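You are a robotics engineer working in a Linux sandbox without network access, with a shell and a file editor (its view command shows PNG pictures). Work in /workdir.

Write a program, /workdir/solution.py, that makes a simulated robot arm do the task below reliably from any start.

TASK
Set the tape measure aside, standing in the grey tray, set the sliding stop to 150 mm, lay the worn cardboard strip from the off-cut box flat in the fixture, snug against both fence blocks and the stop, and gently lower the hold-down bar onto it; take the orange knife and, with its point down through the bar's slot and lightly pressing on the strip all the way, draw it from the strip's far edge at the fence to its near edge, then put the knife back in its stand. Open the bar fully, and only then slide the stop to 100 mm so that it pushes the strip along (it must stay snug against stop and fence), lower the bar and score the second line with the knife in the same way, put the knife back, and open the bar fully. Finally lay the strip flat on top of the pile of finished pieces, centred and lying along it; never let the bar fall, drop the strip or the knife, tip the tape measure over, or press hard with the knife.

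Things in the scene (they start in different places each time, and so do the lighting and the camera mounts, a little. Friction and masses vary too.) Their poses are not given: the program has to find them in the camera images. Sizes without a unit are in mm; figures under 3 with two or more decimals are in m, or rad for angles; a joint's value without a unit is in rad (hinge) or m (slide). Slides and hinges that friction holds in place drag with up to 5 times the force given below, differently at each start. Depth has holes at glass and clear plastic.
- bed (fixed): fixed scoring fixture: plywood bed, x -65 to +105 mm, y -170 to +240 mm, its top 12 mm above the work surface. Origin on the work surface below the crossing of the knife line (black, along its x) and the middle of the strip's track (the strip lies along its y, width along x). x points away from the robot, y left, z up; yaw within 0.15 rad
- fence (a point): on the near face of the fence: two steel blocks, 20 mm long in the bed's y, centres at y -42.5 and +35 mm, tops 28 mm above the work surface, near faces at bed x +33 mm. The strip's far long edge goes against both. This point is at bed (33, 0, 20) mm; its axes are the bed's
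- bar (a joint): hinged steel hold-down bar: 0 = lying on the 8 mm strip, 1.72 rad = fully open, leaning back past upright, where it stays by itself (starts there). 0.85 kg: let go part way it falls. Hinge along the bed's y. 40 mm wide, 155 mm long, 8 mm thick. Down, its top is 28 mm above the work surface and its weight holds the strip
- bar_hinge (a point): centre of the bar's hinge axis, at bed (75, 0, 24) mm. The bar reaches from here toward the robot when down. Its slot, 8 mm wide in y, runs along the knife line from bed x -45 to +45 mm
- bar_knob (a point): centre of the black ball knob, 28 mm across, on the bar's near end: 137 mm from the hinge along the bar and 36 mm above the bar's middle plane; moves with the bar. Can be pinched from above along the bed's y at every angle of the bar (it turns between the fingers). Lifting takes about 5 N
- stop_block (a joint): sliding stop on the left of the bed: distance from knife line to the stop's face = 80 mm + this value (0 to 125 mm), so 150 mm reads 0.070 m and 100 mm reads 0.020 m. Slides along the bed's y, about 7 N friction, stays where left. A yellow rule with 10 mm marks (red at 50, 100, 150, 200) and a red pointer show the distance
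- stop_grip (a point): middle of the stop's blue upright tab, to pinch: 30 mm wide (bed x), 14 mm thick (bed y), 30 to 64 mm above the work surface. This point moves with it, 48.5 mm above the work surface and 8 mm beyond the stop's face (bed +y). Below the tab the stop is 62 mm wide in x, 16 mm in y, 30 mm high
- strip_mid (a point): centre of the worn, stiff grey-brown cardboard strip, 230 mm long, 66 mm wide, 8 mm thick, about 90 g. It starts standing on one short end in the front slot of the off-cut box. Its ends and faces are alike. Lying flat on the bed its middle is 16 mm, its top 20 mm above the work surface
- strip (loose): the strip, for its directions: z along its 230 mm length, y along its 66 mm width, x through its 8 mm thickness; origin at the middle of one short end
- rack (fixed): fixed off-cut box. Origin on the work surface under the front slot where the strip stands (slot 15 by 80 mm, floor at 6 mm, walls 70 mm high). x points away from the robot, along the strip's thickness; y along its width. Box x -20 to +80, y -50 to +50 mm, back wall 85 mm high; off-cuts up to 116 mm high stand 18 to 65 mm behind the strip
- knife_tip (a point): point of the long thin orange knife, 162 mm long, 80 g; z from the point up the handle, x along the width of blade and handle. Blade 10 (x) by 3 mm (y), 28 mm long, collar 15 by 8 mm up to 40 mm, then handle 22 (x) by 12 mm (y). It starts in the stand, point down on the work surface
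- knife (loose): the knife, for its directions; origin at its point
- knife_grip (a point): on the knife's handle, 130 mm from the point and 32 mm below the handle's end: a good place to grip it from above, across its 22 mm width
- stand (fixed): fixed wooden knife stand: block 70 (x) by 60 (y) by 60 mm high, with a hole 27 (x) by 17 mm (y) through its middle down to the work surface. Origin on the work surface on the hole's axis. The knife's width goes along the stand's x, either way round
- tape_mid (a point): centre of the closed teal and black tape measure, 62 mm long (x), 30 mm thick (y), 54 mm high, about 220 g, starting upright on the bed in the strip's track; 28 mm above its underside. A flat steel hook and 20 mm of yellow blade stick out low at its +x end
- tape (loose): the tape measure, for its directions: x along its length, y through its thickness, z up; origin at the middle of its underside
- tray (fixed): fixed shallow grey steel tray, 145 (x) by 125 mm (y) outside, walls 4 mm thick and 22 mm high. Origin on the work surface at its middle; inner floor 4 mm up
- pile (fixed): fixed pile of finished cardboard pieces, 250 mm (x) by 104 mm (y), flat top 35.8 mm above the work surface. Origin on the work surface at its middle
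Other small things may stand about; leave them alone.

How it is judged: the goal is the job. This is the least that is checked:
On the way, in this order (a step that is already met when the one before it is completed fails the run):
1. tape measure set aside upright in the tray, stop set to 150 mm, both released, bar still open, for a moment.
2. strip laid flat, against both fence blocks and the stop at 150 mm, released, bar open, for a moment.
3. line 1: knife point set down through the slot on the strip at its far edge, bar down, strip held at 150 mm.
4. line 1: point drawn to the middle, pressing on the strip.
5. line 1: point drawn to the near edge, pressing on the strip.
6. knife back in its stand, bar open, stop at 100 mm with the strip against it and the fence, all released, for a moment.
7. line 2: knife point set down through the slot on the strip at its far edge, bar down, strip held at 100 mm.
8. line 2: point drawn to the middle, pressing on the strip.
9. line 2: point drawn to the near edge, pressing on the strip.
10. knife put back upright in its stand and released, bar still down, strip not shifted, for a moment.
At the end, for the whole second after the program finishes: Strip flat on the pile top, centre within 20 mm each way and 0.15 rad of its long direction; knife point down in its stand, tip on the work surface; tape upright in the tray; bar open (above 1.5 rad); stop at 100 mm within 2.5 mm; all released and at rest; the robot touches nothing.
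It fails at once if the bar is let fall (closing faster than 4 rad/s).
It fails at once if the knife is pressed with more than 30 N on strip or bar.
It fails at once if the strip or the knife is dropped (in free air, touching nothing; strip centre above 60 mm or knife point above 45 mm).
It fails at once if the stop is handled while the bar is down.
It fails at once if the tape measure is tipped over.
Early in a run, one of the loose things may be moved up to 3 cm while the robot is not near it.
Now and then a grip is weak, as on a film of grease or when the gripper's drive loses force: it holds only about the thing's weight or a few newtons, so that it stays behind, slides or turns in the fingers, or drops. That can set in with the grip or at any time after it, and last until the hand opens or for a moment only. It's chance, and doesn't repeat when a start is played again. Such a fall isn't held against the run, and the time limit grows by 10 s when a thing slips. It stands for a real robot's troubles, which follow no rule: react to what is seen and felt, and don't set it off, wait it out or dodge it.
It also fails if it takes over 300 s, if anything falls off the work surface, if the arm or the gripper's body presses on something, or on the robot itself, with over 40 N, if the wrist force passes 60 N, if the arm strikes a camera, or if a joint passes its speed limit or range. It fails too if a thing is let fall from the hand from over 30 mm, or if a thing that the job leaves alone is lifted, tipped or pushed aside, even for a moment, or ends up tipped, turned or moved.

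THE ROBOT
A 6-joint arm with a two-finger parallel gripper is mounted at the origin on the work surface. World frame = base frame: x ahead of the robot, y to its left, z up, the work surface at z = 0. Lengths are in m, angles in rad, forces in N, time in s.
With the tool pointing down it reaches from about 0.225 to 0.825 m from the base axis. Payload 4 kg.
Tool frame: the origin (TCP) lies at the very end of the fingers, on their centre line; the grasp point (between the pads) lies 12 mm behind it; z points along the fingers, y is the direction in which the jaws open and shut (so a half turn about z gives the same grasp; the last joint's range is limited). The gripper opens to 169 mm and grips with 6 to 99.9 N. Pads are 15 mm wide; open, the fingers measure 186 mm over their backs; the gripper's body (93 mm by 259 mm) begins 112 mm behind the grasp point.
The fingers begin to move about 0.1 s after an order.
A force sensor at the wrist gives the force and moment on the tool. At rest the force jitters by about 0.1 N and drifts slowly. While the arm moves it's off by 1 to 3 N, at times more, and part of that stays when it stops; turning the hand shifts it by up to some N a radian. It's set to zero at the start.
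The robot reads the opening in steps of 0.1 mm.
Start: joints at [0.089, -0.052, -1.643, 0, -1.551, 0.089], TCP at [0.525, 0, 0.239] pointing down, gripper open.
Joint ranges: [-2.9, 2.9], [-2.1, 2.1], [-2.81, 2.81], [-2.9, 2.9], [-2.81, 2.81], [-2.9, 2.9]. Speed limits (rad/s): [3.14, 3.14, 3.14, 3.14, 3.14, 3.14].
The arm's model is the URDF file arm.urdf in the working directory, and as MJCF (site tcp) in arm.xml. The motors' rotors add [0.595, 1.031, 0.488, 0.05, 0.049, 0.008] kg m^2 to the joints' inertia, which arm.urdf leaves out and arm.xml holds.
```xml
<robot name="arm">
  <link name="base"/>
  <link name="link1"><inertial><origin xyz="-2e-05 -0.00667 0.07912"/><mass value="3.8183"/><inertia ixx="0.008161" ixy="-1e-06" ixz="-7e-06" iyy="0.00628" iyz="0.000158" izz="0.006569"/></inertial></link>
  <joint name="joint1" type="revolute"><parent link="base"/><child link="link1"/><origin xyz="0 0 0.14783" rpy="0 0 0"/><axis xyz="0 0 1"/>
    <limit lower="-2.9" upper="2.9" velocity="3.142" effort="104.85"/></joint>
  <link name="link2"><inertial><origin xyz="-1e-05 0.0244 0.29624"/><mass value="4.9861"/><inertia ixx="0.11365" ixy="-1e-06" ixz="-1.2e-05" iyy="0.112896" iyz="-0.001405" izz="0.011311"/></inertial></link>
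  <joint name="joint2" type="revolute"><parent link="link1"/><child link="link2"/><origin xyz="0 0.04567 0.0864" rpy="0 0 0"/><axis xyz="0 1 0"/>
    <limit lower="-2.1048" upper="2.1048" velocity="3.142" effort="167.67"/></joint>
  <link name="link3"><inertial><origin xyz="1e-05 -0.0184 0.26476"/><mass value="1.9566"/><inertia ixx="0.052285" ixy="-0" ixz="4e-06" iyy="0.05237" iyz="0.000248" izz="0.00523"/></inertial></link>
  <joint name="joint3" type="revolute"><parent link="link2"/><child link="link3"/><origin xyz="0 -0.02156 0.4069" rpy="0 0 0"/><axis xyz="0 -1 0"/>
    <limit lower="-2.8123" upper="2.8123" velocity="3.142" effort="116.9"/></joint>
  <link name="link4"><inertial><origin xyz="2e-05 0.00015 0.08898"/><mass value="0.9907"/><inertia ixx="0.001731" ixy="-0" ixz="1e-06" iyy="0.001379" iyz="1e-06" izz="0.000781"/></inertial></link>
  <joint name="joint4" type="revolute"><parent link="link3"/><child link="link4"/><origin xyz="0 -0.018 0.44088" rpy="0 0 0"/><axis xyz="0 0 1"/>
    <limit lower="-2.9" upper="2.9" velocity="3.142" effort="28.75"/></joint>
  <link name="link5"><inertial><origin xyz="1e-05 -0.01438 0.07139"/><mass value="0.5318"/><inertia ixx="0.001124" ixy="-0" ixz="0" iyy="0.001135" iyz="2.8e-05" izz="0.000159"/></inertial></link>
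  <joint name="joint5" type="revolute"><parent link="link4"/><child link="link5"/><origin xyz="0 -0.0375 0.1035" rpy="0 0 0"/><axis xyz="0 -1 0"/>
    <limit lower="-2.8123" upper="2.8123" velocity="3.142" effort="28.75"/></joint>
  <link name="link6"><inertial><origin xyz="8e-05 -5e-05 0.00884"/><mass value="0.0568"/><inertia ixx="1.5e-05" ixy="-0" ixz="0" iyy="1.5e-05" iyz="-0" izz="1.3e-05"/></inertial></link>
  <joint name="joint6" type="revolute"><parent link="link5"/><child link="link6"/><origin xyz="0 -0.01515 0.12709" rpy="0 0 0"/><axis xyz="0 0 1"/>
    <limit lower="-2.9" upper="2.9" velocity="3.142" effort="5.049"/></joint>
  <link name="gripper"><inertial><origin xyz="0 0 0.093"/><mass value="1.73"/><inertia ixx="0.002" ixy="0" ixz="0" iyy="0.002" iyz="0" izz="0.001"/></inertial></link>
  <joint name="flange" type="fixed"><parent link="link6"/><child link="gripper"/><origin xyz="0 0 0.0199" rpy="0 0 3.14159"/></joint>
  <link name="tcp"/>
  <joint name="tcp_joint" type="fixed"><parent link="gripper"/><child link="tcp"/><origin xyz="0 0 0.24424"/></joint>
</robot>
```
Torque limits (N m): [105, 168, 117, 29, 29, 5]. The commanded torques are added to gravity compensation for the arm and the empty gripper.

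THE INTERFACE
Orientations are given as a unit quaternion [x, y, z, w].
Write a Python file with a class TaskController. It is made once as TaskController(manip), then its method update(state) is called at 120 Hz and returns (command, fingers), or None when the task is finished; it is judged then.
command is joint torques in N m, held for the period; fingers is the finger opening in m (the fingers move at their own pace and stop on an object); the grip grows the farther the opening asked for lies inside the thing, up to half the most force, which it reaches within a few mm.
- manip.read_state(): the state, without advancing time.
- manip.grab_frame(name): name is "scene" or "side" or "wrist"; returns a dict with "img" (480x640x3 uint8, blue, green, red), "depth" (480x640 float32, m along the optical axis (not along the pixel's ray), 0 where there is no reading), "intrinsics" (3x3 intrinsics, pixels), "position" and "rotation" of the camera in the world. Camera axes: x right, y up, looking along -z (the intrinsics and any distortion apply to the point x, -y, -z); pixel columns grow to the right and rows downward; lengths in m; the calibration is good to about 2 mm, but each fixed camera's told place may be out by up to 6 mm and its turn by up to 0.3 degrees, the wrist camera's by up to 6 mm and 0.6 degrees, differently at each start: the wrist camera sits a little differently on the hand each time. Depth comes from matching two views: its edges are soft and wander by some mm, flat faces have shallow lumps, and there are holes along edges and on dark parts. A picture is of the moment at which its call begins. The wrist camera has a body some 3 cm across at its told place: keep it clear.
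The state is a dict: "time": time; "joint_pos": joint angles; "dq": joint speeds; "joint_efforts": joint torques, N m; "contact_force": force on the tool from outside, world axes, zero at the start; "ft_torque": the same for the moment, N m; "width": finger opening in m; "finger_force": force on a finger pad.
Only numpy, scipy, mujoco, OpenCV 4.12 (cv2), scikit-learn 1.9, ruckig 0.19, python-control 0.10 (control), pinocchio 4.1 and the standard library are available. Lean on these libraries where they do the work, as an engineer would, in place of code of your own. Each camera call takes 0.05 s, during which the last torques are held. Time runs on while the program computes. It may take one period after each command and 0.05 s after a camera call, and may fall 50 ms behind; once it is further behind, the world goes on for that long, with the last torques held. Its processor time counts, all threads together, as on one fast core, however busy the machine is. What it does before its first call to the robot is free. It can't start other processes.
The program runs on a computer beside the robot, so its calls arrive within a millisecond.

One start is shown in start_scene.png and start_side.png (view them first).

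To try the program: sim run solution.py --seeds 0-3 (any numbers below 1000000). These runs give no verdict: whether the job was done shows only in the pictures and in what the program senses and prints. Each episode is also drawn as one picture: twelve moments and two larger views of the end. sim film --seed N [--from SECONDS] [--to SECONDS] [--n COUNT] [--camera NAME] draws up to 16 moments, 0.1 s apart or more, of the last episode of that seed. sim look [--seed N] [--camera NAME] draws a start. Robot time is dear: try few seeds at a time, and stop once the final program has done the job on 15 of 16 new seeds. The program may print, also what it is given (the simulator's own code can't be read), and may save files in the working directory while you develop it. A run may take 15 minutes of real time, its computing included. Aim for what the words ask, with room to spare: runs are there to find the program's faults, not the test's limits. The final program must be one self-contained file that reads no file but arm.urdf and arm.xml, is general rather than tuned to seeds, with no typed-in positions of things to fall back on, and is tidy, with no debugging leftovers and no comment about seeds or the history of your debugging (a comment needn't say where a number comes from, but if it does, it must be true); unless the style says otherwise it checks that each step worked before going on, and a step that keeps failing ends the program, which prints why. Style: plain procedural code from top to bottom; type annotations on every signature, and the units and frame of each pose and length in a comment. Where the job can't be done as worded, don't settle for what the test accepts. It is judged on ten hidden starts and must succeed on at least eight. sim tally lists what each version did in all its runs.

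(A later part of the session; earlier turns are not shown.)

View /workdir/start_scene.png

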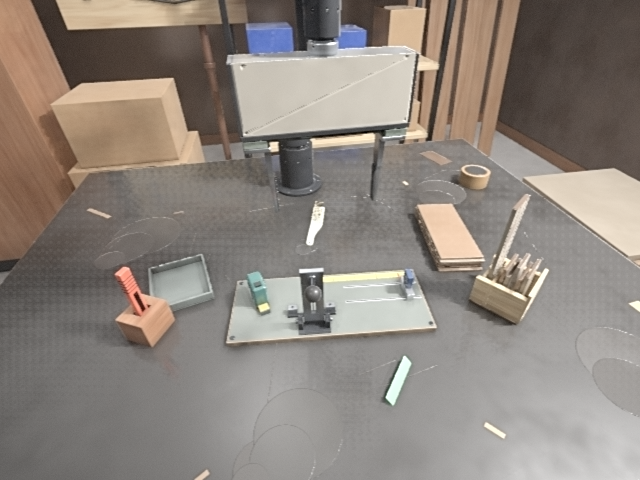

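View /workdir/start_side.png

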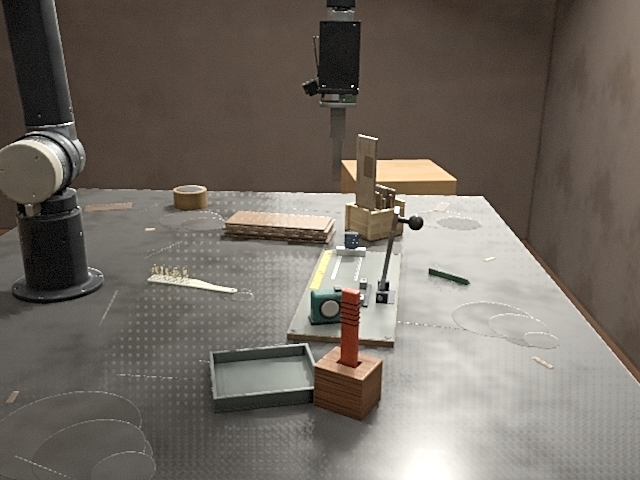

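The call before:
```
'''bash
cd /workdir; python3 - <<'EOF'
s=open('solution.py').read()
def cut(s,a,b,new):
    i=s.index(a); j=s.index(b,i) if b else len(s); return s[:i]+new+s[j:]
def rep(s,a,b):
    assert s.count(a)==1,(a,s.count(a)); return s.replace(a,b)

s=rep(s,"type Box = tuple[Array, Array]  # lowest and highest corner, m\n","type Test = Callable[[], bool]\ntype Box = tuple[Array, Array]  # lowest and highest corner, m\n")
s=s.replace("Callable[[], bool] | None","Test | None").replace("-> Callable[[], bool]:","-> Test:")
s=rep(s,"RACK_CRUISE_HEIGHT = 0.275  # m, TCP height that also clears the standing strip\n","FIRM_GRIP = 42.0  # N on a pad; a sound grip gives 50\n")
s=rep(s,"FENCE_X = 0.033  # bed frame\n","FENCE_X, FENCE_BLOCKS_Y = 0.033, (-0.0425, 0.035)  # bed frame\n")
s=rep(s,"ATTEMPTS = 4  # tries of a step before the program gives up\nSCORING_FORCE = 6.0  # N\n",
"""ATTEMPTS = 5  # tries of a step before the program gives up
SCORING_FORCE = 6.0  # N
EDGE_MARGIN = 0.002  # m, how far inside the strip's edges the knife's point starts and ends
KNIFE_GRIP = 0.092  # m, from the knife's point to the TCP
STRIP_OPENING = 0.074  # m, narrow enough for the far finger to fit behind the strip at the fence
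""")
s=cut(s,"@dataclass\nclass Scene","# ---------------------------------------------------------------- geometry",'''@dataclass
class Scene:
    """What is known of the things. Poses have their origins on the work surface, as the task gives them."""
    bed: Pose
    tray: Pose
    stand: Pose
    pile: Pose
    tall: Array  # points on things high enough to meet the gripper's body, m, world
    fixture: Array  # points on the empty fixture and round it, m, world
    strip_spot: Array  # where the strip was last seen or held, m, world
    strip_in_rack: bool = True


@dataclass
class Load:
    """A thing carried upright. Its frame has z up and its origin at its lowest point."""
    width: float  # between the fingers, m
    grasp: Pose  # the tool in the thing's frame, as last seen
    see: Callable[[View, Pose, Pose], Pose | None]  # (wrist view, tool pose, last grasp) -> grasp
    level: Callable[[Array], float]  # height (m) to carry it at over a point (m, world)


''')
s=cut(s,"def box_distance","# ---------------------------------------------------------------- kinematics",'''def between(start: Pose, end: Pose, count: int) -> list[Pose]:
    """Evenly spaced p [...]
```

    if teal.sum() < 150:
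        return None
    top = float(np.percentile(view.points[teal, 2], 85))
    upper = view.points[view.smooth & (np.abs(view.points[..., 2] - top + 0.002) < 0.008)]
    upper = upper[near(upper, np.median(view.points[teal], axis=0), 0.048)]
    outline, size = bounding_rectangle(upper)
    if top < TAPE_SIZE[2] - 0.004 or size[1] > TAPE_SIZE[1] + 0.012:
        raise JobError("the tape measure is not upright")
    return raised(outline, top - TAPE_SIZE[2])


def see_stop(view: View, bed: Pose) -> float:
    """Bed frame y (m) of the stop's face."""
    local = transform(inverse(bed), view.points[view.smooth & (np.abs(view.points[..., 2] - TAB_TOP) < 0.003)])
    local = local[(np.abs(local[:, 0]) < 0.02) & (local[:, 1] > 0.07) & (local[:, 1] < 0.23)]
    if len(local):
        tab = fit_block(view, bed @ at(0, np.median(local[:, 1])), TAB_SIZE, TAB_TOP, STOP_TOP, 0.007)
        if tab is not None:
            return float((inverse(bed) @ tab)[1, 3]) - TAB_OFFSET
    raise JobError("the stop's tab is not in sight")


def knob_centre(bed: Pose, angle: float) -> Array:
    return transform(bed @ at(*HINGE, pitch=angle), KNOB)


def see_bar(view: View, bed: Pose) -> float:
    """The bar's angle (rad), from where its knob is."""
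    points = view.points[view.smooth & (view.points[..., 2] > 0.045)]
    local = transform(inverse(bed @ at(*HINGE)), points)
    points = points[(np.abs(local[:, 1]) < 0.011) & (np.abs(np.hypot(local[:, 0], local[:, 2]) - 0.142) < 0.018)]
    angles = np.arange(-0.08, BAR_OPEN + 0.04, 0.005)
    gaps = np.array([np.linalg.norm(points - knob_centre(bed, angle), axis=1) for angle in angles]) - KNOB_RADIUS
    votes = np.exp(-(gaps / 0.0015) ** 2).sum(axis=1) - (gaps < -0.004).sum(axis=1)
    if votes.max() < 30:
        raise JobError("the bar's knob is not in sight")
    return float(angles[votes.argmax()])


def see_standing_strip(view: View, spot: Array) -> Pose | None:
    """Pose of the strip (x up, z toward the camera) if it stands in the off-cut box near spot (m, world)."""
    heights = view.points[..., 2]
    mask = near(view.points, spot, 0.08) & view.smooth & (heights > RACK_CONTENTS + 0.008) & (heights < 0.32)
    mask = biggest_patch(mask)
    if mask.sum() < 1000:
        return None
    face, size = fit_face(view.points[mask], view.camera)
    if face[2, 0] < 0:
        face = face @ at(yaw=np.pi)
    if abs(size[1] - STRIP_SIZE[1]) > 0.008 or face[2, 0] < STANDING:
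        return None
    return face @ at(size[0] / 2 - STRIP_SIZE[0] / 2, 0, -STRIP_SIZE[2] / 2)


def see_lying_strip(view: View) -> Pose | None:
    """Pose of the strip (z upward) wherever it lies or leans, found as a flat patch of its size."""
    heights = cv2.blur(np.nan_to_num(view.points[..., 2], nan=-1.0), (3, 3))
    bend = cv2.dilate(np.abs(heights - cv2.blur(heights, (7, 7))), np.ones((2, 2)))
    flat = (bend < 0.0006) & (heights > 0.005) & (heights < 0.24)
    count, labels, stats, _ = cv2.connectedComponentsWithStats(flat.astype(np.uint8), connectivity=4)
    for label in range(1, count):
        if stats[label, cv2.CC_STAT_AREA] < 1500:
            continue
        face, size = fit_face(view.points[labels == label], view.camera)
        if 0.19 < size[0] < 0.235 and 0.046 < size[1] < 0.07 and face[2, 2] > 0.2:
            strip, top = face @ at(z=-STRIP_SIZE[2] / 2), face[2, 3]
            if face[2, 2] < LEVEL:
                return strip
            level = at(*strip[:3, 3], heading(strip))
            exact = fit_block(view, level, STRIP_SIZE[:2], top, top - STRIP_SIZE[2])
            return level if exact is None else exact
    return None


def see_standing_knife(view: View, stand: Pose) -> Pose | None:
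    """Pose of the knife if it is in its stand, from the end of its handle and the hole it leans in."""
    local = transform(inverse(stand), view.points[view.smooth & (np.abs(view.points[..., 2] - 0.175) < 0.027)])
    local = local[np.hypot(local[:, 0], local[:, 1]) < 0.045]
    if len(local) < 60:
        return None
    top = np.percentile(local[:, 2], 70)
    end = bounding_rectangle(local[local[:, 2] > top - 0.005])[0][:2, 3]
    axis = unit(np.r_[end - np.clip(0.3 * end, -0.002, 0.002), top - STAND_TOP])
    across = unit(np.cross(axis, [1.0, 0.0, 0.0]))
    return stand @ rigid(np.c_[np.cross(across, axis), across, axis], np.r_[end, top] - KNIFE_LENGTH * axis)


def see_lying_knife(view: View, stand: Pose) -> tuple[Pose, float] | None:
    """The handle's upper face (origin over the point, x toward the end, z upward) and its width (m)."""
    local = transform(inverse(stand), view.points)
    beside_stand = ~np.all(np.abs(local[..., :2]) < STAND_SIZE / 2 + 0.004, axis=-1) | (local[..., 2] > STAND_TOP + 0.004)
    orange = coloured(view, (172, 11), 70) & beside_stand & (local[..., 2] > 0.006) & (local[..., 2] < 0.18)
    handle = biggest_patch(cv2.morphologyEx(orange.astype(np.uint8), cv2.MORPH_CLOSE, np.ones((7, 7)))) & view.smooth
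    if handle.sum() < 300:
        return None
    face, _ = fit_face(view.points[handle], view.camera)
    local = transform(inverse(face), view.points[view.smooth & near(view.points, face[:3, 3], 0.13)])
    on_face = local[(np.abs(local[:, 2]) < 0.0012) & (np.abs(local[:, 1]) < 0.014) & (np.abs(local[:, 0]) < 0.075)]
    outline, size = bounding_rectangle(on_face)
    if abs(size[0] - HANDLE_LENGTH) > 0.02:
        return None
    face, local = face @ outline, transform(inverse(outline), local)
    broad = size[1] > (KNIFE_WIDTH + KNIFE_THICKNESS) / 2 - 0.002
    width, depth = (KNIFE_WIDTH, KNIFE_THICKNESS) if broad else (KNIFE_THICKNESS, KNIFE_WIDTH)
    beyond = np.abs(local[:, 0]) - HANDLE_LENGTH / 2
    blade = (beyond > 0.003) & (beyond < 0.03) & (np.abs(local[:, 1]) < 0.004) & (np.abs(local[:, 2] + depth / 4) < depth / 3)
    if np.sum(np.sign(local[blade, 0])) > 0:
        face = face @ at(yaw=np.pi)
    return face @ at(size[0] / 2 - KNIFE_LENGTH), width


def see_held_face(view: View, tcp: Pose, toward: Array) -> tuple[Array, Array] | None:
    """The straight face of the thing between the fingers, as a line in the tool's x-z plane.

    Returns the face's end on the side toward (a tool x, z direction) and its direction there; m, tool frame.
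    """
    local = cv2.transform(view.points, inverse(tcp)[:3]).reshape(-1, 3)
    local = local[(np.abs(local[:, 1]) < 0.007) & (local[:, 2] > -0.118) & (local[:, 2] < 0.2)]
    profile = thinned(local * [1, 0, 1], 0.001)[:, ::2]
    angles = np.radians(np.arange(0, 180, 0.5))
    offsets = (profile - [0, -0.008]) @ np.array([-np.sin(angles), np.cos(angles)])
    votes = np.array([np.histogram(column, 26, (-0.0195, 0.0195))[0] for column in offsets.T])
    angle, offset = np.unravel_index(votes.argmax(), votes.shape)
    if votes.max() < 50:
        return None
    inside = np.abs(offsets[:, angle] + 0.01875 - 0.0015 * offset) < 0.0015
    for _ in range(3):
        centre = profile[inside].mean(axis=0)
        along, normal = np.linalg.svd(profile[inside] - centre, full_matrices=False)[2]
        along = along * np.sign(along @ toward)
        inside = np.abs((profile - centre) @ normal) < 0.0009
        lengths = np.sort((profile[inside] - centre) @ along)
        run = max(np.split(lengths, 1 + np.flatnonzero(np.diff(lengths) > 0.006)), key=len)
        inside &= np.abs((profile - centre) @ along - (run[0] + run[-1]) / 2) <= np.ptp(run) / 2
    return (centre + run[-1] * along, along) if np.ptp(run) > 0.06 else None


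def see_held_knife(view: View, tcp: Pose, last: Pose) -> Pose | None:
    """The tool's pose in the knife's frame; last is the same as it was before."""
    face = see_held_face(view, tcp, last[2, :3:2])
    if face is None:
        return None
    (end_x, end_z), (up_x, up_z) = face
    up, wide = np.array([up_x, 0, up_z]), np.array([0, np.sign(last[0, 1]), 0])
    outward = np.array([-up_z, 0, up_x])
    point = np.array([end_x, 0, end_z]) - KNIFE_LENGTH * up - KNIFE_THICKNESS / 2 * outward
    return inverse(rigid(np.c_[wide, np.cross(up, wide), up], point))


def see_held_tape(view: View, tcp: Pose, last: Pose) -> Pose | None:
    """The tool's pose in the tape measure's frame, by the height of its top; last is the same as it was before."""
    local = transform(last @ inverse(tcp), view.points[view.smooth])
    top = local[(np.abs(local[:, 0]) < 0.02) & (np.abs(local[:, 1]) < 0.008) & (np.abs(local[:, 2] - 0.045) < 0.045), 2]
    return raised(last, TAPE_SIZE[2] - np.median(top)) if len(top) > 100 else None


def see_held_strip(view: View, tcp: Pose) -> tuple[float, float] | None:
    """Where along the strip it is pinched (m, strip frame x) and the tool's tilt on it (rad)."""
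    face = see_held_face(view, tcp, np.array([1.0, 0.0]))
    if face is None:
        return None
    end, along = face
    tilt = float(np.arctan2(along[1], along[0]))
    return float(STRIP_SIZE[0] / 2 - end @ along - strip_grasp(0.0, tilt)[0, 3]), tilt


# ---------------------------------------------------------------- carrying things upright

def carrying_level(low: float, humps: list[tuple[Pose, float, float]]) -> Callable[[Array], float]:
    """A carrying height of low (m) that rises smoothly over each hump: its pose, radius (m) and height (m)."""
    def level(point: Array) -> float:
        heights = [low]
        for pose, radius, top in humps:
            away = np.clip((np.linalg.norm(point[:2] - pose[:2, 3]) - radius) / 0.06, 0, 1)
            heights.append(low + (top - low) * np.cos(away * np.pi / 2) ** 2)
        return max(heights)
    return level


def check_load(robot: Robot, load: Load) -> Steps[bool]:
    """Measure the grasp; False if the thing is gone.

    A thing that has slid down may be standing on something in a grip that no longer holds it.
    The hand then follows it down, and grips afresh if the thing did not come along.
    """
    grasp = load.see((yield from look(robot)), tool(robot), load.grasp)
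    if not holding(robot, load.width):
        return False
    if grasp is None:
        return True
    slid, load.grasp = grasp[2, 3] - load.grasp[2, 3], grasp
    if slid > 0.008:
        report(robot, f"the thing has slid {slid * 1000:.0f} mm in the fingers")
        free = yield from move(robot, raised(forward(robot.target), -slid), 0.04, pressed(robot, 5.0))
        yield from relax(robot)
        lowered = load.see((yield from look(robot)), tool(robot), grasp)
        if lowered is not None:
            load.grasp = lowered
        if not free or grasp[2, 3] - load.grasp[2, 3] > slid / 2:
            yield from regrip(robot, load.width)
    return holding(robot, load.width)


def carry(robot: Robot, load: Load, goal: Pose) -> Steps[bool]:
    """Carry a thing low to above its pose goal, so that if it slides it lands while still between the fingers.

    The hand stops as soon as the grip weakens. False if the thing is lost.
    """
    for _ in range(2 * ATTEMPTS):
        if not (yield from check_load(robot, load)):
            return False
        here = forward(robot.target) @ inverse(load.grasp)
        halt = either(weakened(robot), pressed(robot, 10.0))
        shortfall, distance = load.level(here[:3, 3]) - here[2, 3], np.linalg.norm(goal[:2, 3] - here[:2, 3])
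        if shortfall > 0.004:
            yield from move(robot, raised(forward(robot.target), shortfall), 0.1, halt)
        elif distance > 0.006:
            path = between(here, goal, 5 + int(distance / 0.015))
            for pose, fading in zip(path, np.linspace(shortfall, 0, len(path))):
                pose[2, 3] = load.level(pose[:3, 3]) - fading
            yield from follow(robot, [pose @ load.grasp for pose in path], 0.22 if firm(robot) else 0.08, halt)
        else:
            return True
    raise JobError("the thing in the hand keeps slipping or catching")


# ---------------------------------------------------------------- survey, tape measure, stop and bar

def survey(robot: Robot) -> Steps[Scene]:
    """Find the things roughly with the fixed cameras, then calibrate the wrist camera and refine."""
    clouds = []
    for name in ("scene", "side"):
        view = yield from look_fixed(robot, name)
        clouds.append(view.points[view.smooth & within_reach(view.points) & (view.points[..., 2] < 0.225)])
    points = np.vstack(clouds)
    strip_top = points[points[:, 2] > 0.19]
    if len(strip_top) < 20:
        raise JobError("the strip is not in sight")
    middle = search_top(points, BED_SIZE, BED_TOP, "bed")
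    tray = search_top(points, TRAY_SIZE, TRAY_TOP, "tray", rim=True)
    stand = search_top(points, STAND_SIZE, STAND_TOP, "knife stand")
    pile = search_top(points, PILE_SIZE, PILE_TOP, "pile")
    tall = thinned(points[points[:, 2] > 0.075], 0.006)

    views = []
    for turn, shift in ((0.0, 0.0), (np.pi / 2, 0.04), (-np.pi / 2, -0.06)):
        views.append((yield from look_down(robot, transform(middle, [0, shift, 0]), heading(middle) + turn, 0.25)))
    robot.mount, bed = calibrate(views, middle)

    view = yield from look_down(robot, (tray[:3, 3] + stand[:3, 3]) / 2, -np.pi / 2)
    tray = fit_block(view, tray, TRAY_SIZE, TRAY_TOP, 0.0, 0.018)
    stand = fit_block(view, stand, STAND_SIZE, STAND_TOP, 0.0, 0.018)
    view = yield from look_down(robot, pile[:3, 3], heading(pile) + np.pi / 2, 0.27)
    pile = fit_block(view, pile, PILE_SIZE, PILE_TOP, 0.0, 0.02)
    if tray is None or stand is None or pile is None:
        raise JobError("the wrist camera does not find the tray, the knife stand and the pile")
    report(robot, "found the fixture, the tray, the knife stand, the pile and the strip")
    return Scene(bed, tray, stand, pile, tall, np.empty((0, 3)), np.median(strip_top, axis=0))


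def move_tape(robot: Robot, scene: Scene, tape: Pose) -> Steps[None]:
    """One try at taking the tape measure from its pose tape to the middle of the tray."""
    opening, level = 0.055, carrying_level(0.031, [(scene.stand, 0.085, STAND_TOP + 0.008)])
    options = []
    for tilt, turn in product((0.0, 0.2, 0.4, -0.2), (0.0, -0.35, 0.35, -0.7, 0.7)):
        grasp, place = hand(0, 0, 0.014, 0, tilt), scene.tray @ at(z=TRAY_FLOOR, yaw=turn)
        way = [raised(pose, level(pose[:3, 3]) - pose[2, 3]) for pose in between(tape, place, 8)]
        cost = 0.02 * abs(tilt) + 0.005 * abs(turn)
        options.append(((grasp, place), cost, [pose @ grasp for pose in (tape, *way, place)]))
    grasp, place = first(ranked(options, opening, scene.tall), "move the tape measure")
    robot.opening = opening
    yield from travel(robot, raised(tape @ grasp, 0.065))
    again = see_tape((yield from look(robot)))
    if again is None or np.linalg.norm(again[:3, 3] - tape[:3, 3]) > 0.005:
        report(robot, "the tape measure has moved")
        return
    if not (yield from pick_up(robot, tape @ grasp, TAPE_SIZE[1], raised(tape @ grasp, 0.031 - tape[2, 3]))):
        return
    load = Load(TAPE_SIZE[1], grasp, see_held_tape, level)
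    if (yield from carry(robot, load, place)):
        yield from move(robot, raised(place @ load.grasp, 0.005), 0.08, pressed(robot, 8.0))
        yield from touch_down(robot, 0.008, 4.0)
        yield from relax(robot)
    yield from release(robot, opening)


def put_tape_aside(robot: Robot, scene: Scene) -> Steps[None]:
    spot = transform(scene.bed, [0, -0.04, 0])
    for _ in range(ATTEMPTS + 1):
        tape = see_tape((yield from look_down(robot, spot, heading(scene.bed))))
        if tape is None:
            raise JobError("the tape measure is not in sight")
        local = transform(inverse(scene.tray), tape[:3, 3])
        if np.all(np.abs(local[:2]) < TRAY_SIZE / 2 - 0.03) and abs(local[2] - TRAY_FLOOR) < 0.003:
            report(robot, f"the tape measure stands in the tray, {np.hypot(*local[:2]) * 1000:.0f} mm from its middle")
            return
        yield from move_tape(robot, scene, tape)
        spot = tool(robot)[:3, 3]
    raise JobError("the tape measure would not go into the tray")


def set_stop(robot: Robot, scene: Scene, setting: float, tolerance: float = 0.001) -> Steps[View]:
    """Slide the stop's face to within tolerance (m) of bed y = setting (m). Returns the view that confirms it."""
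    face, opening = setting, 0.034
    for _ in range(ATTEMPTS + 1):
        view = yield from look_down(robot, transform(scene.bed, [0, face + TAB_OFFSET, 0]), heading(scene.bed), 0.2)
        face = see_stop(view, scene.bed)
        if abs(face - setting) < tolerance:
            report(robot, f"the stop is at {face * 1000:.1f} mm")
            return view
        options = []
        for tilt in (0.0, 0.2, 0.4):
            ends = [scene.bed @ hand(0, y + TAB_OFFSET, TAB_MIDDLE, 0, tilt) @ at(z=GRASP_DEPTH) for y in (face, setting)]
            options.append((ends, 0.02 * tilt, ends))
        start, end = first(ranked(options, opening, scene.tall), "take the stop's tab")
        robot.opening = opening
        yield from travel(robot, raised(start, 0.04), 0.2)
        if (yield from reach(robot, start)) and (yield from grip(robot, TAB_SIZE[1])):
            yield from drag(robot, end[:3, 3], 0.04)
            face = transform(inverse(scene.bed), tool(robot)[:3, 3])[1] - TAB_OFFSET
        yield from release(robot, opening)
    raise JobError(f"the stop would not go to {setting * 1000:.0f} mm")


def on_knob(bed: Pose, angle: float) -> Pose:
    """Tool pose that pinches the knob with the bar at angle (rad)."""
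    return hand(*(knob_centre(bed, angle) - [0, 0, GRASP_DEPTH]), heading(bed))


def guide_bar(robot: Robot, bed: Pose, goal: float) -> Steps[bool]:
    """Swing the held knob until the bar rests at the angle goal (rad). False if the grip gave way."""
    knob = transform(inverse(bed @ at(*HINGE)), forward(robot.target)[:3, 3] + [0, 0, GRASP_DEPTH])
    angle = np.arctan2(knob[2], -knob[0]) - np.arctan2(KNOB[2], -KNOB[0])
    way, slipped = np.sign(goal - angle), weakened(robot)
    almost = goal - way * min(0.07, abs(goal - angle))
    yield from follow(robot, [on_knob(bed, a) for a in np.linspace(angle, almost, 20)], CAREFUL,
                      either(slipped, pressed(robot, 25.0)))
    if np.linalg.norm(forward(robot.target)[:3, 3] - on_knob(bed, almost)[:3, 3]) > 0.004:
        return False
    yield from follow(robot, [on_knob(bed, a) for a in np.linspace(almost, goal + way * 0.003, 4)], CREEP,
                      pressed(robot, 12.0))
    yield from wait(robot, 0.15)
    return True


def swing_bar(robot: Robot, scene: Scene, goal: float) -> Steps[View]:
    """Take the bar by its knob from the other end of its swing to goal (rad). Returns the view that confirms it."""
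    angle, width = BAR_OPEN - goal, 2 * KNOB_RADIUS
    for _ in range(ATTEMPTS):
        robot.opening = 0.05
        yield from travel(robot, raised(on_knob(scene.bed, angle), 0.04))
        if (yield from reach(robot, on_knob(scene.bed, angle))) and (yield from grip(robot, width)):
            end = goal
            for _ in range(ATTEMPTS):
                if (yield from guide_bar(robot, scene.bed, end)) or not holding(robot, width):
                    break
                report(robot, "the grip on the knob gave way: taking the bar to where it can rest")
                end = BAR_OPEN if tool(robot)[2, 3] > on_knob(scene.bed, 0.9)[2, 3] or on_far_side(robot, scene) else 0.0
            yield from relax(robot)
        yield from release(robot, 0.07)
        view = yield from look_down(robot, transform(scene.bed, [0.055, -0.018, 0]), heading(scene.bed))
        angle = see_bar(view, scene.bed)
        if abs(angle - goal) < 0.03:
            report(robot, f"the bar is at {angle:.2f} rad")
            return view
    raise JobError(f"the bar would not go to {goal} rad")


def on_far_side(robot: Robot, scene: Scene) -> bool:
    return transform(inverse(scene.bed), tool(robot)[:3, 3])[0] > HINGE[0]


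# ---------------------------------------------------------------- the strip

def strip_grasp(along: float, tilt: float) -> Pose:
    """Tool pose, strip frame, that pinches the long edges at x = along (m), the tips just short of the underside."""
    return hand(along + 0.7 * PAD_HALF_WIDTH * np.sin(2 * tilt), 0,
                0.0005 - STRIP_SIZE[2] / 2 + PAD_HALF_WIDTH * abs(np.sin(tilt)), 0, tilt)


def find_strip(robot: Robot, scene: Scene) -> Steps[tuple[Pose, View]]:
    """Look for the strip where it was last, then all round. Returns its pose and the view that shows it."""
    spot, yaw = scene.strip_spot, heading(scene.bed)
    if scene.strip_in_rack:
        yield from travel(robot, at(*spot[:2], 0, np.arctan2(spot[1], spot[0])) @ hand(-0.11, 0, 0.24, 0, 0.6), 0.24)
        view = yield from look(robot)
        strip = see_standing_strip(view, spot)
        if strip is not None:
            return strip, view
        scene.strip_in_rack = False
    robot.opening = 0.169
    for offset, height in (((0, 0), CRUISE_HEIGHT), ((0, 0), 0.34), ((0.12, 0), 0.34), ((-0.12, 0), 0.34),
                           ((0, -0.25 * np.sign(spot[1])), 0.34)):
        target = spot[:2] + offset
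        target *= np.clip(np.linalg.norm(target), 0.38, 0.72) / np.linalg.norm(target)
        view = yield from look_down(robot, target, yaw, height)
        strip = see_lying_strip(view)
        if strip is not None:
            if height > CRUISE_HEIGHT or not near(strip[:3, 3], target, 0.08):
                closer = yield from look_down(robot, strip[:3, 3], wrapped(heading(strip) + np.pi / 2, np.pi), 0.25)
                better = see_lying_strip(closer)
                if better is not None:
                    strip, view = better, closer
            scene.strip_spot = strip[:3, 3]
            return strip, view
    raise JobError("the strip is not in sight")


def resting_places(places: list[tuple[Pose, float]], pinch: tuple[float, float], obstacles: Array) -> Iterator[Pose]:
    """Tool poses, best first, that lay the strip, pinched as see_held_strip tells, at one of places (pose, cost)."""
    grasp = strip_grasp(pinch[0], np.clip(pinch[1], -0.87, 0.87))
    options = []
    for (place, cost), turn in product(places, (0.0, np.pi)):
        pose = place @ at(yaw=turn) @ grasp
        options.append((pose, cost, [pose, raised(pose, 0.06), raised(pose, STRIP_CRUISE_HEIGHT - pose[2, 3])]))
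    return ranked(options, STRIP_OPENING, obstacles)


def on_pile(scene: Scene) -> Pose:
    """Pose of the strip when it is centred on the pile."""
    return raised(scene.pile, PILE_TOP + STRIP_SIZE[2] / 2)


def take_strip(robot: Robot, scene: Scene, strip: Pose, view: View, places: list[tuple[Pose, float]],
               obstacles: Array) -> Steps[tuple[float, float] | None]:
    """Pick the strip up near its middle in a way that suits places. Returns the pinch, or None on a failed try."""
    around = surface_points(view)
    local = np.abs(transform(inverse(strip), around))
    around = around[np.any(local > STRIP_SIZE / 2 + [0.006, 0.003, 0.003], axis=1) & near(around, strip[:3, 3], 0.3)]
    if strip[2, 0] > STANDING:
        pinches = [(0.0, along, tilt) for along in (0.0, 0.02) for tilt in (-np.pi / 4, -0.7, -0.87)]
        lift = strip[:3, 0] * (RACK_WALL + 0.008 - RACK_FLOOR)
    else:
        pinches = list(product((0.0, np.pi), (0.0, 0.004, -0.004, 0.02, -0.02, 0.05, -0.05, 0.08, -0.08),
                               (np.pi / 4, -np.pi / 4, 0.35, -0.35)))
        lift = np.array([0.0, 0.0, 0.07])
    options = []
    for turn, along, tilt in pinches:
        pose = strip @ at(yaw=turn) @ strip_grasp(along, tilt)
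        cost = abs(along) + 0.02 * abs(abs(tilt) - np.pi / 4) + 0.003 * (tilt < 0)
        options.append(((pose, (along, tilt)), cost, [pose, pose @ at(z=-0.04)]))
    grips = list(ranked(options, STRIP_OPENING, np.vstack([thinned(around, 0.004), scene.tall])))
    suited = (grip for grip in grips if next(resting_places(places, grip[1], obstacles), None) is not None)
    pose, pinch = first(chain(suited, grips), "take the strip")
    robot.opening = STRIP_OPENING
    if strip[2, 0] > STANDING:
        yield from move(robot, pose @ at(z=-0.04), FAST)
    else:
        yield from travel(robot, pose @ at(z=-0.04), STRIP_CRUISE_HEIGHT)
    return pinch if (yield from pick_up(robot, pose, STRIP_SIZE[1], at(*lift) @ pose)) else None


def lay_strip(robot: Robot, scene: Scene, pinch: tuple[float, float], places: list[tuple[Pose, float]],
              obstacles: Array) -> Steps[None]:
    """Carry the held strip to one of places, or to the pile if it is held awkwardly, and lay it down."""
    width = STRIP_SIZE[1]
    for _ in range(2 * ATTEMPTS):
        seen = see_held_strip((yield from look(robot)), tool(robot))
        if not holding(robot, width):
            report(robot, "the strip has slipped out of the fingers")
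            return
        slid, pinch = (0.0, pinch) if seen is None else (abs(seen[0] - pinch[0]), seen)
        if slid > 0.015:
            report(robot, f"the strip has slid {slid * 1000:.0f} mm in the fingers")
            if not firm(robot) or slid > 0.06:
                yield from regrip(robot, width)
                continue
        goal = first(chain(resting_places(places, pinch, obstacles),
                           resting_places([(on_pile(scene), 0.0)], pinch, scene.tall)), "lay the strip down")
        here, speed = forward(robot.target), 0.35 if firm(robot) else 0.1
        if near(here[:3, 3], goal[:3, 3], 0.01) and here[2, 3] < goal[2, 3] + 0.065:
            scene.strip_in_rack = False
            yield from move(robot, raised(goal, 0.006), 0.08, pressed(robot, 12.0))
            yield from touch_down(robot, 0.009, 3.0)
            yield from relax(robot)
            return
        yield from travel(robot, raised(goal, 0.06), STRIP_CRUISE_HEIGHT, speed, either(weakened(robot), pressed(robot, 15.0)))
    raise JobError("the strip keeps slipping or catching")


def move_strip(robot: Robot, scene: Scene, strip: Pose, view: View, places: list[tuple[Pose, float]],
               obstacles: Array) -> Steps[None]:
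    """One try at taking the strip from its pose strip, seen in view, to one of places (pose, cost)."""
    pinch = yield from take_strip(robot, scene, strip, view, places, obstacles)
    if pinch is None:
        return
    if strip[2, 0] > STANDING:
        yield from move(robot, at(*(0.05 * strip[:3, 2])) @ forward(robot.target), CAREFUL, weakened(robot))
    yield from lay_strip(robot, scene, pinch, places, obstacles)
    spot = tool(robot)[:3, 3]
    if not scene.strip_in_rack or not near(spot, scene.strip_spot, 0.03):
        scene.strip_spot, scene.strip_in_rack = spot, False
    yield from release(robot, STRIP_OPENING)
    yield from move(robot, forward(robot.target) @ at(z=-0.05), CAREFUL)


def strip_gaps(bed: Pose, strip: Pose, setting: float) -> tuple[float, float] | None:
    """Gaps (m) to the farther fence block and to a stop at setting (m); None unless it lies flat in its track."""
    local = inverse(bed) @ strip
    lean = wrapped(heading(local) - np.pi / 2, np.pi)
    fence_gap = max(lean * (block - local[1, 3]) - local[0, 3] for block in FENCE_BLOCKS_Y)
    stop_gap = setting - local[1, 3] - STRIP_SIZE[0] / 2
    flat = local[2, 2] > LEVEL and abs(local[2, 3] - BED_TOP - STRIP_SIZE[2] / 2) < 0.0025
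    in_track = abs(lean) < 0.12 and -0.003 < fence_gap < 0.015 and stop_gap > -0.003 and local[1, 3] > -0.042
    return (fence_gap, stop_gap) if flat and in_track else None


def nudge(robot: Robot, flush: Pose, gap: float) -> Steps[None]:
    """Push the strip across a gap (m) with the closed fingertips; flush is the tool pose with no gap left."""
    start, resisted = flush @ at(-gap - 0.007), -flush[:3, 0]
    robot.opening = 0.0
    yield from travel(robot, raised(start, 0.03))
    if (yield from reach(robot, start)):
        if (yield from move(robot, flush @ at(-0.003), 0.03, pressed(robot, 4.0, resisted))):
            yield from wait(robot, 0.1)
            yield from move(robot, flush @ at(0.0015), CREEP / 2, pressed(robot, 4.0, resisted))
            yield from wait(robot, 0.15)
        yield from move(robot, forward(robot.target) @ at(-0.005), 0.05)


def seat_strip(robot: Robot, scene: Scene, setting: float) -> Steps[None]:
    """Get the strip from wherever it is to lie snug against the fence and the stop at setting (m)."""
    middles = [y for y in (0.006, -0.008, 0.02, 0.031, -0.022, -0.036) if y + STRIP_SIZE[0] / 2 < setting - 0.003]
    places = [(scene.bed @ at(-0.002, y, BED_TOP + STRIP_SIZE[2] / 2, np.pi / 2), -0.1 * y) for y in middles]
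    tips = BED_TOP + 0.002
    for _ in range(2 * ATTEMPTS + 2):
        strip, view = yield from find_strip(robot, scene)
        gaps = strip_gaps(scene.bed, strip, setting)
        if gaps is None:
            yield from move_strip(robot, scene, strip, view, places, np.vstack([scene.fixture, scene.tall]))
        elif max(gaps) < SNUG:
            report(robot, f"the strip is {gaps[0] * 1000:.1f} mm from the fence and {gaps[1] * 1000:.1f} mm from the stop")
            return
        elif gaps[1] > gaps[0]:
            end = setting - STRIP_SIZE[0] - PAD_HALF_WIDTH
            yield from nudge(robot, scene.bed @ hand(-gaps[0] / 2, end, tips, np.pi / 2), gaps[1])
        else:
            edge = FENCE_X - STRIP_SIZE[1] - PAD_HALF_WIDTH
            yield from nudge(robot, scene.bed @ hand(edge, np.mean(FENCE_BLOCKS_Y), tips), gaps[0])
    raise JobError("the strip would not lie snug against the fence and the stop")


def strip_still_snug(robot: Robot, scene: Scene, setting: float) -> Steps[bool]:
    """Whether the strip under the lowered bar is against the fence, and with the stop at setting (m)."""
    ideal = scene.bed @ at(0, setting - STRIP_SIZE[0] / 2, BED_TOP + STRIP_SIZE[2] / 2, np.pi / 2)
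    view = yield from look_down(robot, ideal[:3, 3], heading(scene.bed))
    strip = fit_block(view, ideal, STRIP_SIZE[:2], BED_TOP + STRIP_SIZE[2], BED_TOP)
    gaps = None if strip is None else strip_gaps(scene.bed, strip, setting)
    return gaps is not None and max(*np.abs(gaps), abs(see_stop(view, scene.bed) - setting)) < 2 * SNUG


def stack_strip(robot: Robot, scene: Scene) -> Steps[None]:
    for _ in range(ATTEMPTS + 1):
        strip, view = yield from find_strip(robot, scene)
        local = inverse(on_pile(scene)) @ strip
        offset, turn = np.linalg.norm(local[:2, 3]), abs(wrapped(heading(local), np.pi))
        if offset < 0.008 and turn < 0.06 and abs(local[2, 3]) < 0.003 and local[2, 2] > LEVEL:
            report(robot, f"the strip lies on the pile, {offset * 1000:.1f} mm off centre, turned {turn:.3f} rad")
            return
        yield from move_strip(robot, scene, strip, view, [(on_pile(scene), 0.0)], scene.tall)
    raise JobError("the strip would not lie centred on the pile")


# ---------------------------------------------------------------- the knife

def insert_knife(robot: Robot, stand: Pose, grasp: Pose) -> Steps[bool]:
    """Lower the knife into the hole (grasp: tool in knife frame). False if it met the stand's top instead."""
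    yield from move(robot, raised(stand, STAND_TOP + 0.005) @ grasp, CAREFUL)
    yield from wait(robot, 0.15)
    if (yield from move(robot, raised(stand, 0.006) @ grasp, 0.05, pressed(robot, 5.0))):
        yield from touch_down(robot, 0.010, 3.0)
    yield from relax(robot)
    return (tool(robot) @ inverse(grasp))[2, 3] < STAND_TOP - 0.02


def rescue_knife(robot: Robot, scene: Scene, spot: Array) -> Steps[None]:
    """One try at picking up the knife where it fell, near spot (m, world), and standing it in its stand."""
    robot.opening, seen = 0.169, None
    for target in (spot, (scene.bed[:3, 3] + scene.stand[:3, 3]) / 2, scene.bed[:3, 3], scene.stand[:3, 3]):
        seen = see_lying_knife((yield from look_down(robot, target, 0.0, 0.28)), scene.stand)
        if seen is not None:
            break
    if seen is None:
        raise JobError("the knife is neither in its stand nor in sight")
    view = yield from look_down(robot, transform(seen[0], [0.09, 0, 0]), wrapped(heading(seen[0]) + np.pi / 2, np.pi), 0.2)
    face, width = see_lying_knife(view, scene.stand) or seen
    depth, opening = KNIFE_WIDTH + KNIFE_THICKNESS - width, width + 0.012
    knife = face @ at(z=-depth / 2, pitch=np.pi / 2) @ at(yaw=np.pi / 2 if width > depth else 0.0)
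    around = surface_points(view)
    local = transform(inverse(face), around) - [KNIFE_LENGTH / 2, 0, -depth / 2]
    around = around[np.any(np.abs(local) > np.array([KNIFE_LENGTH, width, depth]) / 2 + 0.003, axis=1)]
    options = []
    for along, tilt, turn, flip in product((0.1, 0.115, 0.13, 0.145, 0.085), (np.pi / 4, 0.6), (0, np.pi), (0, np.pi)):
        lowest = 0.001 - min(depth, KNIFE_THICKNESS) + PAD_HALF_WIDTH * np.sin(tilt)
        pose = face @ hand(along, 0, lowest, np.pi, tilt) @ at(yaw=turn)
        stand, grasp = scene.stand @ at(yaw=flip), inverse(knife) @ pose
        poses = [pose, pose @ at(z=-0.04), stand @ grasp, raised(stand, 0.14) @ grasp]
        options.append(((pose, stand, grasp), 0.2 * abs(along - 0.1) + 0.02 * abs(tilt - np.pi / 4), poses))
    pose, stand, grasp = first(ranked(options, opening, thinned(around, 0.004)), "pick up the fallen knife")
    report(robot, "picking up the fallen knife")
    robot.opening = opening
    yield from travel(robot, pose @ at(z=-0.04))
    if not (yield from pick_up(robot, pose, width, raised(pose, 0.05))):
        return
    yield from travel(robot, raised(stand, STAND_TOP + 0.02) @ grasp, STRIP_CRUISE_HEIGHT, 0.3)
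    if holding(robot, width):
        for x, y in ((0, 0), (0, 0.006), (0, -0.006), (0.008, 0), (-0.008, 0)):
            if (yield from insert_knife(robot, stand @ at(x, y), grasp)):
                break
            yield from move(robot, raised(forward(robot.target), 0.008), CAREFUL)
        else:
            raise JobError("the fallen knife would not go into its stand")
    yield from release(robot, 0.07)
    yield from move(robot, forward(robot.target) @ at(z=-0.06), CAREFUL)


def draw_knife(robot: Robot, scene: Scene, load: Load, start: Pose) -> Steps[bool]:
    """From above the knife pose start, set the point on the strip and draw it across. True if the line is scored."""
    for sideways in (0.0, 0.002, -0.002):
        yield from move(robot, start @ at(0, sideways, 0.014) @ load.grasp, CAREFUL)
        yield from wait(robot, 0.2)
        zero = wrist_force(robot)[2]
        touched = yield from touch_down(robot, 0.018, SCORING_FORCE - 2)
        height = (tool(robot) @ inverse(load.grasp))[2, 3] - start[2, 3]
        if not touched or height < 0.004:
            break
        report(robot, "the knife's point met the bar")
        yield from move(robot, raised(forward(robot.target), 0.006), CAREFUL)
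    else:
        return False
    loads = None
    if touched and firm(robot) and height > -0.003:
        yield from wait(robot, 0.3)
        end = start @ at(2 * EDGE_MARGIN - STRIP_SIZE[1], sideways) @ load.grasp
        loads = yield from drag(robot, end[:3, 3], 0.025, SCORING_FORCE, zero)
    if loads is None or loads.min() < SCORING_FORCE / 2:
        yield from relax(robot)
        yield from regrip(robot, load.width)
        return False
    report(robot, f"scored the line, pressing with {loads.min():.1f} to {loads.max():.1f} N")
    return True


def use_knife(robot: Robot, scene: Scene, knife: Pose, score: bool) -> Steps[bool]:
    """Take the knife from its pose knife in the stand, score a line if asked, and put it back. True if scored."""
    grasp, scored = hand(0, 0, KNIFE_GRIP, -np.pi / 2), False
    level = carrying_level(0.038, [(scene.stand, 0.05, STAND_TOP + 0.007), (scene.tray, 0.05, STAND_TOP + 0.007)])
    robot.opening = 0.05
    yield from move(robot, knife @ at(z=KNIFE_LENGTH + 0.015 - KNIFE_GRIP) @ grasp, FAST)
    lifted = knife @ at(z=STAND_TOP + 0.007 - knife[2, 3]) @ grasp
    if not (yield from pick_up(robot, knife @ grasp, KNIFE_WIDTH, lifted)):
        return False
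    load = Load(KNIFE_WIDTH, grasp, see_held_knife, level)
    start = scene.bed @ at(FENCE_X - EDGE_MARGIN, 0, BED_TOP + STRIP_SIZE[2])
    for _ in range(3 if score else 0):
        if not (yield from carry(robot, load, start)):
            break
        if load.grasp[2, 3] > KNIFE_GRIP + 0.035 or load.grasp[2, 2] > -np.cos(0.25):
            report(robot, "the knife sits badly in the fingers: taking it back to its stand")
            break
        scored = yield from draw_knife(robot, scene, load, start)
        if scored:
            break
    for _ in range(ATTEMPTS):
        if not (yield from carry(robot, load, scene.stand)):
            report(robot, "the knife has slipped out of the fingers")
            break
        if (yield from insert_knife(robot, scene.stand, load.grasp)):
            break
    else:
        raise JobError("the knife would not go back into its stand")
    yield from release(robot, 0.07)
    return scored


def score_line(robot: Robot, scene: Scene) -> Steps[None]:
    """Score one line, and see the knife back in its stand with its point on the work surface."""
    scored, spot = False, scene.stand[:3, 3]
    for _ in range(ATTEMPTS + 2):
        view = yield from look_down(robot, transform(scene.stand, [0, -0.03, 0]), heading(scene.stand) - np.pi / 2)
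        knife = see_standing_knife(view, scene.stand)
        if knife is None:
            yield from rescue_knife(robot, scene, spot)
        elif scored and knife[2, 3] < 0.003:
            report(robot, f"the knife is in its stand, its point {knife[2, 3] * 1000:.1f} mm above the work surface")
            return
        else:
            scored |= yield from use_knife(robot, scene, knife, not scored)
        spot = tool(robot)[:3, 3]
    raise JobError("the line could not be scored and the knife put back")


# ---------------------------------------------------------------- the job

def make_line(robot: Robot, scene: Scene, setting: float) -> Steps[None]:
    """With the bar open: set the stop to setting (m), seat the strip, clamp it, score it and open the bar."""
    for _ in range(ATTEMPTS):
        view = yield from set_stop(robot, scene, setting)
        if scene.strip_in_rack:
            points = surface_points(view)
            scene.fixture = points[(points[:, 2] > BED_TOP + 0.003) & near(points, scene.bed[:3, 3], 0.23)]
            scene.tall = scene.tall[~near(scene.tall, scene.strip_spot, 0.06) | (scene.tall[:, 2] < RACK_CONTENTS)]
        yield from seat_strip(robot, scene, setting)
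        yield from swing_bar(robot, scene, 0.0)
        snug = yield from strip_still_snug(robot, scene, setting)
        if snug:
            yield from score_line(robot, scene)
            snug = yield from strip_still_snug(robot, scene, setting)
        yield from swing_bar(robot, scene, BAR_OPEN)
        if snug:
            return
        report(robot, "the strip or the stop has shifted: starting this line again")
    raise JobError("the strip keeps shifting under the bar")


def do_job(robot: Robot) -> Steps[None]:
    scene = yield from survey(robot)
    yield from put_tape_aside(robot, scene)
    for setting in STOP_SETTINGS:
        yield from make_line(robot, scene, setting)
    yield from stack_strip(robot, scene)
    yield from set_stop(robot, scene, STOP_SETTINGS[-1], 0.0016)
    yield from wait(robot, 0.2)
    report(robot, "done")


class TaskController:
    def __init__(self, manip: Any) -> None:
        state = manip.read_state()
        self.robot = Robot(manip, state, np.array(state["joint_pos"]), state["width"])
        self.job = do_job(self.robot)

    def update(self, state: dict[str, Any]) -> Command | None:
        self.robot.state = state
        self.robot.forces.append(state["contact_force"])
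        try:
            return next(self.job, None)
        except JobError as error:
            report(self.robot, f"giving up: {error}")
            return None
EOF
python3 - <<'EOF'
s=open('/workdir/dev/head.txt').read().replace('@@TAIL@@',open('/workdir/dev/tail.txt').read())
s=s.replace("STRIP_OPENING = 0.074","STRIP_CRUISE_HEIGHT = 0.22  # m, TCP height with the strip in the hand\nSNUG = 0.001  # m, the largest gap between the strip and the fence or the stop\nSTANDING, LEVEL = np.cos(0.3), np.cos(0.025)  # least upward part of an axis that counts as such\nSTRIP_OPENING = 0.074")
s=s.replace("STAND_SIZE, STAND_TOP =","HANDLE_LENGTH = 0.122\nSTAND_SIZE, STAND_TOP =")
s=s.replace("""                end = BAR_OPEN if tool(robot)[2, 3] > on_knob(scene.bed, 0.9)[2, 3] or on_far_side(robot, scene) else 0.0
""","""                end = BAR_OPEN if held_bar_angle(robot, scene.bed) > 0.9 else 0.0
""")
i=s.index("def on_far_side");j=s.index("# ----",i);s=s[:i]+s[j:]
s=s.replace('''def guide_bar(''','''def held_bar_angle(robot: Robot, bed: Pose) -> float:
    """The bar's angle (rad) that goes with where the hand is."""
    knob = transform(inverse(bed @ at(*HINGE)), forward(robot.target)[:3, 3] + [0, 0, GRASP_DEPTH])
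    return float(np.arctan2(knob[2], -knob[0]) - np.arctan2(KNOB[2], -KNOB[0]))


def guide_bar(''')
s=s.replace('''    knob = transform(inverse(bed @ at(*HINGE)), forward(robot.target)[:3, 3] + [0, 0, GRASP_DEPTH])
    angle = np.arctan2(knob[2], -knob[0]) - np.arctan2(KNOB[2], -KNOB[0])
    way,''','''    angle = held_bar_angle(robot, bed)
    way,''')
s=s.replace("""    if np.linalg.norm(forward(robot.target)[:3, 3] - on_knob(bed, almost)[:3, 3]) > 0.004:""","""    if abs(held_bar_angle(robot, bed) - almost) > 0.02:""")
open('/workdir/solution.py','w').write(s)
EOF
cat > dev/t3.py <<'EOF'
from lib import *
g=hand(0,0,.09,-np.pi/2)
for r,t in [('4035',48.8),('4035',50.4),('4035',57.7),('4035',89.7),('4035',91.3),('4069',48.3),('4069',49.9),('4069',57.3),('6859',48.6),('6859',50.4),('6859',57.7),('4073',49.1),('4073',50.7)]:
    v,tcp,f=load(r,t);t0=time.process_time();k=see_held_knife(v,tcp,g);print('knife',r,t,k is not None and br(g@inverse(k)),round(time.process_time()-t0,3))
for r,t in [('4073',116.7),('4073',120.9),('4069',115.7),('4073',28.4),('4073',32.3),('4035',28.6),('4035',32.2),('4069',31.6)]:
    v,tcp,f=load(r,t);print('strip',r,t,see_held_strip(v,tcp))
for r in ('6859','4073','4069','4035'):
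    for n in frames(r):
        v,tcp,f=load(r,float(n[-10:-4]))
        if f['name']!='wrist':continue
        t0=time.process_time();s=see_lying_strip(v)
        if s is not None:print(r,f['t'],br(s),round(time.process_time()-t0,3))
EOF
python3 dev/t3.py
```

```text
knife 4035 48.8 [-0.0, 1.3, -0.7, 4.1, 0.0, 0.0] 0.02
knife 4035 50.4 [-0.0, 1.3, -0.7, 5.5, 0.0, 0.0] 0.018
knife 4035 57.7 [-0.0, 1.3, -0.5, 4.3, 0.0, 0.0] 0.018
knife 4035 89.7 [0.0, -1.4, -70.7, -1.9, -0.0, 0.0] 0.017
knife 4035 91.3 [0.0, -1.4, -0.7, -6.4, -0.0, 0.0] 0.019
knife 4069 48.3 [-0.0, 0.3, -1.0, -5.2, -0.0, 0.0] 0.018
knife 4069 49.9 [-0.0, 0.1, -0.9, -6.4, -0.0, 0.0] 0.019
knife 4069 57.3 [-0.0, 0.4, -1.0, -4.0, -0.0, 0.0] 0.017
knife 6859 48.6 [0.0, -3.1, -6.6, -24.3, -0.0, 0.0] 0.017
knife 6859 50.4 [0.0, -2.8, -6.9, -21.1, -0.0, 0.0] 0.019
knife 6859 57.7 [0.0, -2.8, -7.0, -20.9, -0.0, 0.0] 0.017
knife 4073 49.1 [0.0, -0.5, -4.7, -6.4, -0.0, 0.0] 0.018
knife 4073 50.7 [0.0, -0.5, -4.9, -6.3, -0.0, 0.0] 0.018
strip 4073 116.7 (0.004775782884245506, 0.7812990508862395)
strip 4073 120.9 (0.004210167331084669, 0.7818173874308927)
strip 4069 115.7 (0.004041006469941099, 0.7828993532598022)
strip 4073 28.4 (0.03221057880071074, -0.7818011406497813)
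strip 4073 32.3 (0.03273681861069602, -0.8549454754913806)
strip 4035 28.6 (0.03184819288643501, -0.7850462664394664)
strip 4035 32.2 (0.03195337211335235, -0.8146448819925547)
strip 4069 31.6 (0.03221511255646661, -0.8071104398331849)
6859 31.9 [526.7, 3.9, 76.2, 0.0, 0.0, -1424.8] 0.037
6859 37.1333 [525.2, 22.1, 16.1, 0.0, 0.0, 1713.9] 0.049
6859 68.825 [578.1, 133.3, 8.6, -0.0, 0.0, 1701.2] 0.026
6859 70.0583 [524.9, 22.2, 16.1, 0.0, 0.0, 1714.9] 0.058
6859 76.875 [530.7, -27.5, 16.1, 0.0, 0.0, 1705.6] 0.058
6859 78.2333 [530.8, -27.0, 16.1, 0.0, 0.0, 1704.5] 0.049
6859 83.3667 [532.7, -27.3, 16.1, 0.0, 0.0, 1700.1] 0.044
4073 37.475 [524.9, -0.1, 16.0, -0.0, -0.0, -1694.2] 0.052
4073 77.4167 [518.3, -49.8, 16.0, -0.0, -0.0, -1695.4] 0.064
4073 78.775 [518.7, -49.6, 16.0, -0.0, -0.0, -1696.3] 0.057
4073 112.1667 [518.7, -49.6, 16.0, -0.0, -0.0, -1696.7] 0.05
4073 125.7083 [381.4, 336.8, 39.8, 0.0, 0.0, 107.0] 0.034
4069 31.5833 [511.2, -26.6, 75.9, -0.0, 0.0, 1582.7] 0.037
4069 36.7833 [512.6, -2.1, 16.0, 0.0, 0.0, -1543.6] 0.057
4069 68.5333 [582.5, 88.8, 8.5, 0.0, 0.0, 1600.1] 0.063
4069 69.775 [513.2, -1.5, 16.0, 0.0, 0.0, 1599.6] 0.071
4069 76.6083 [514.1, -51.4, 16.0, 0.0, 0.0, 1594.2] 0.049
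4069 77.9667 [514.2, -51.7, 16.1, 0.0, 0.0, -1543.7] 0.051
4069 111.2083 [513.4, -51.7, 16.0, 0.0, 0.0, 1598.9] 0.055
4069 124.7083 [393.1, 336.5, 39.8, 0.0, 0.0, 104.4] 0.045
4035 37.35 [552.1, 7.4, 16.1, -0.0, -0.0, -1693.1] 0.044
4035 68.7917 [633.8, 86.4, 8.5, -0.0, -0.0, -1690.3] 0.043
4035 76.85 [545.9, -42.6, 16.1, -0.0, -0.0, -1692.2] 0.054
4035 78.2083 [545.9, -42.1, 16.1, -0.0, -0.0, -1694.2] 0.051
```

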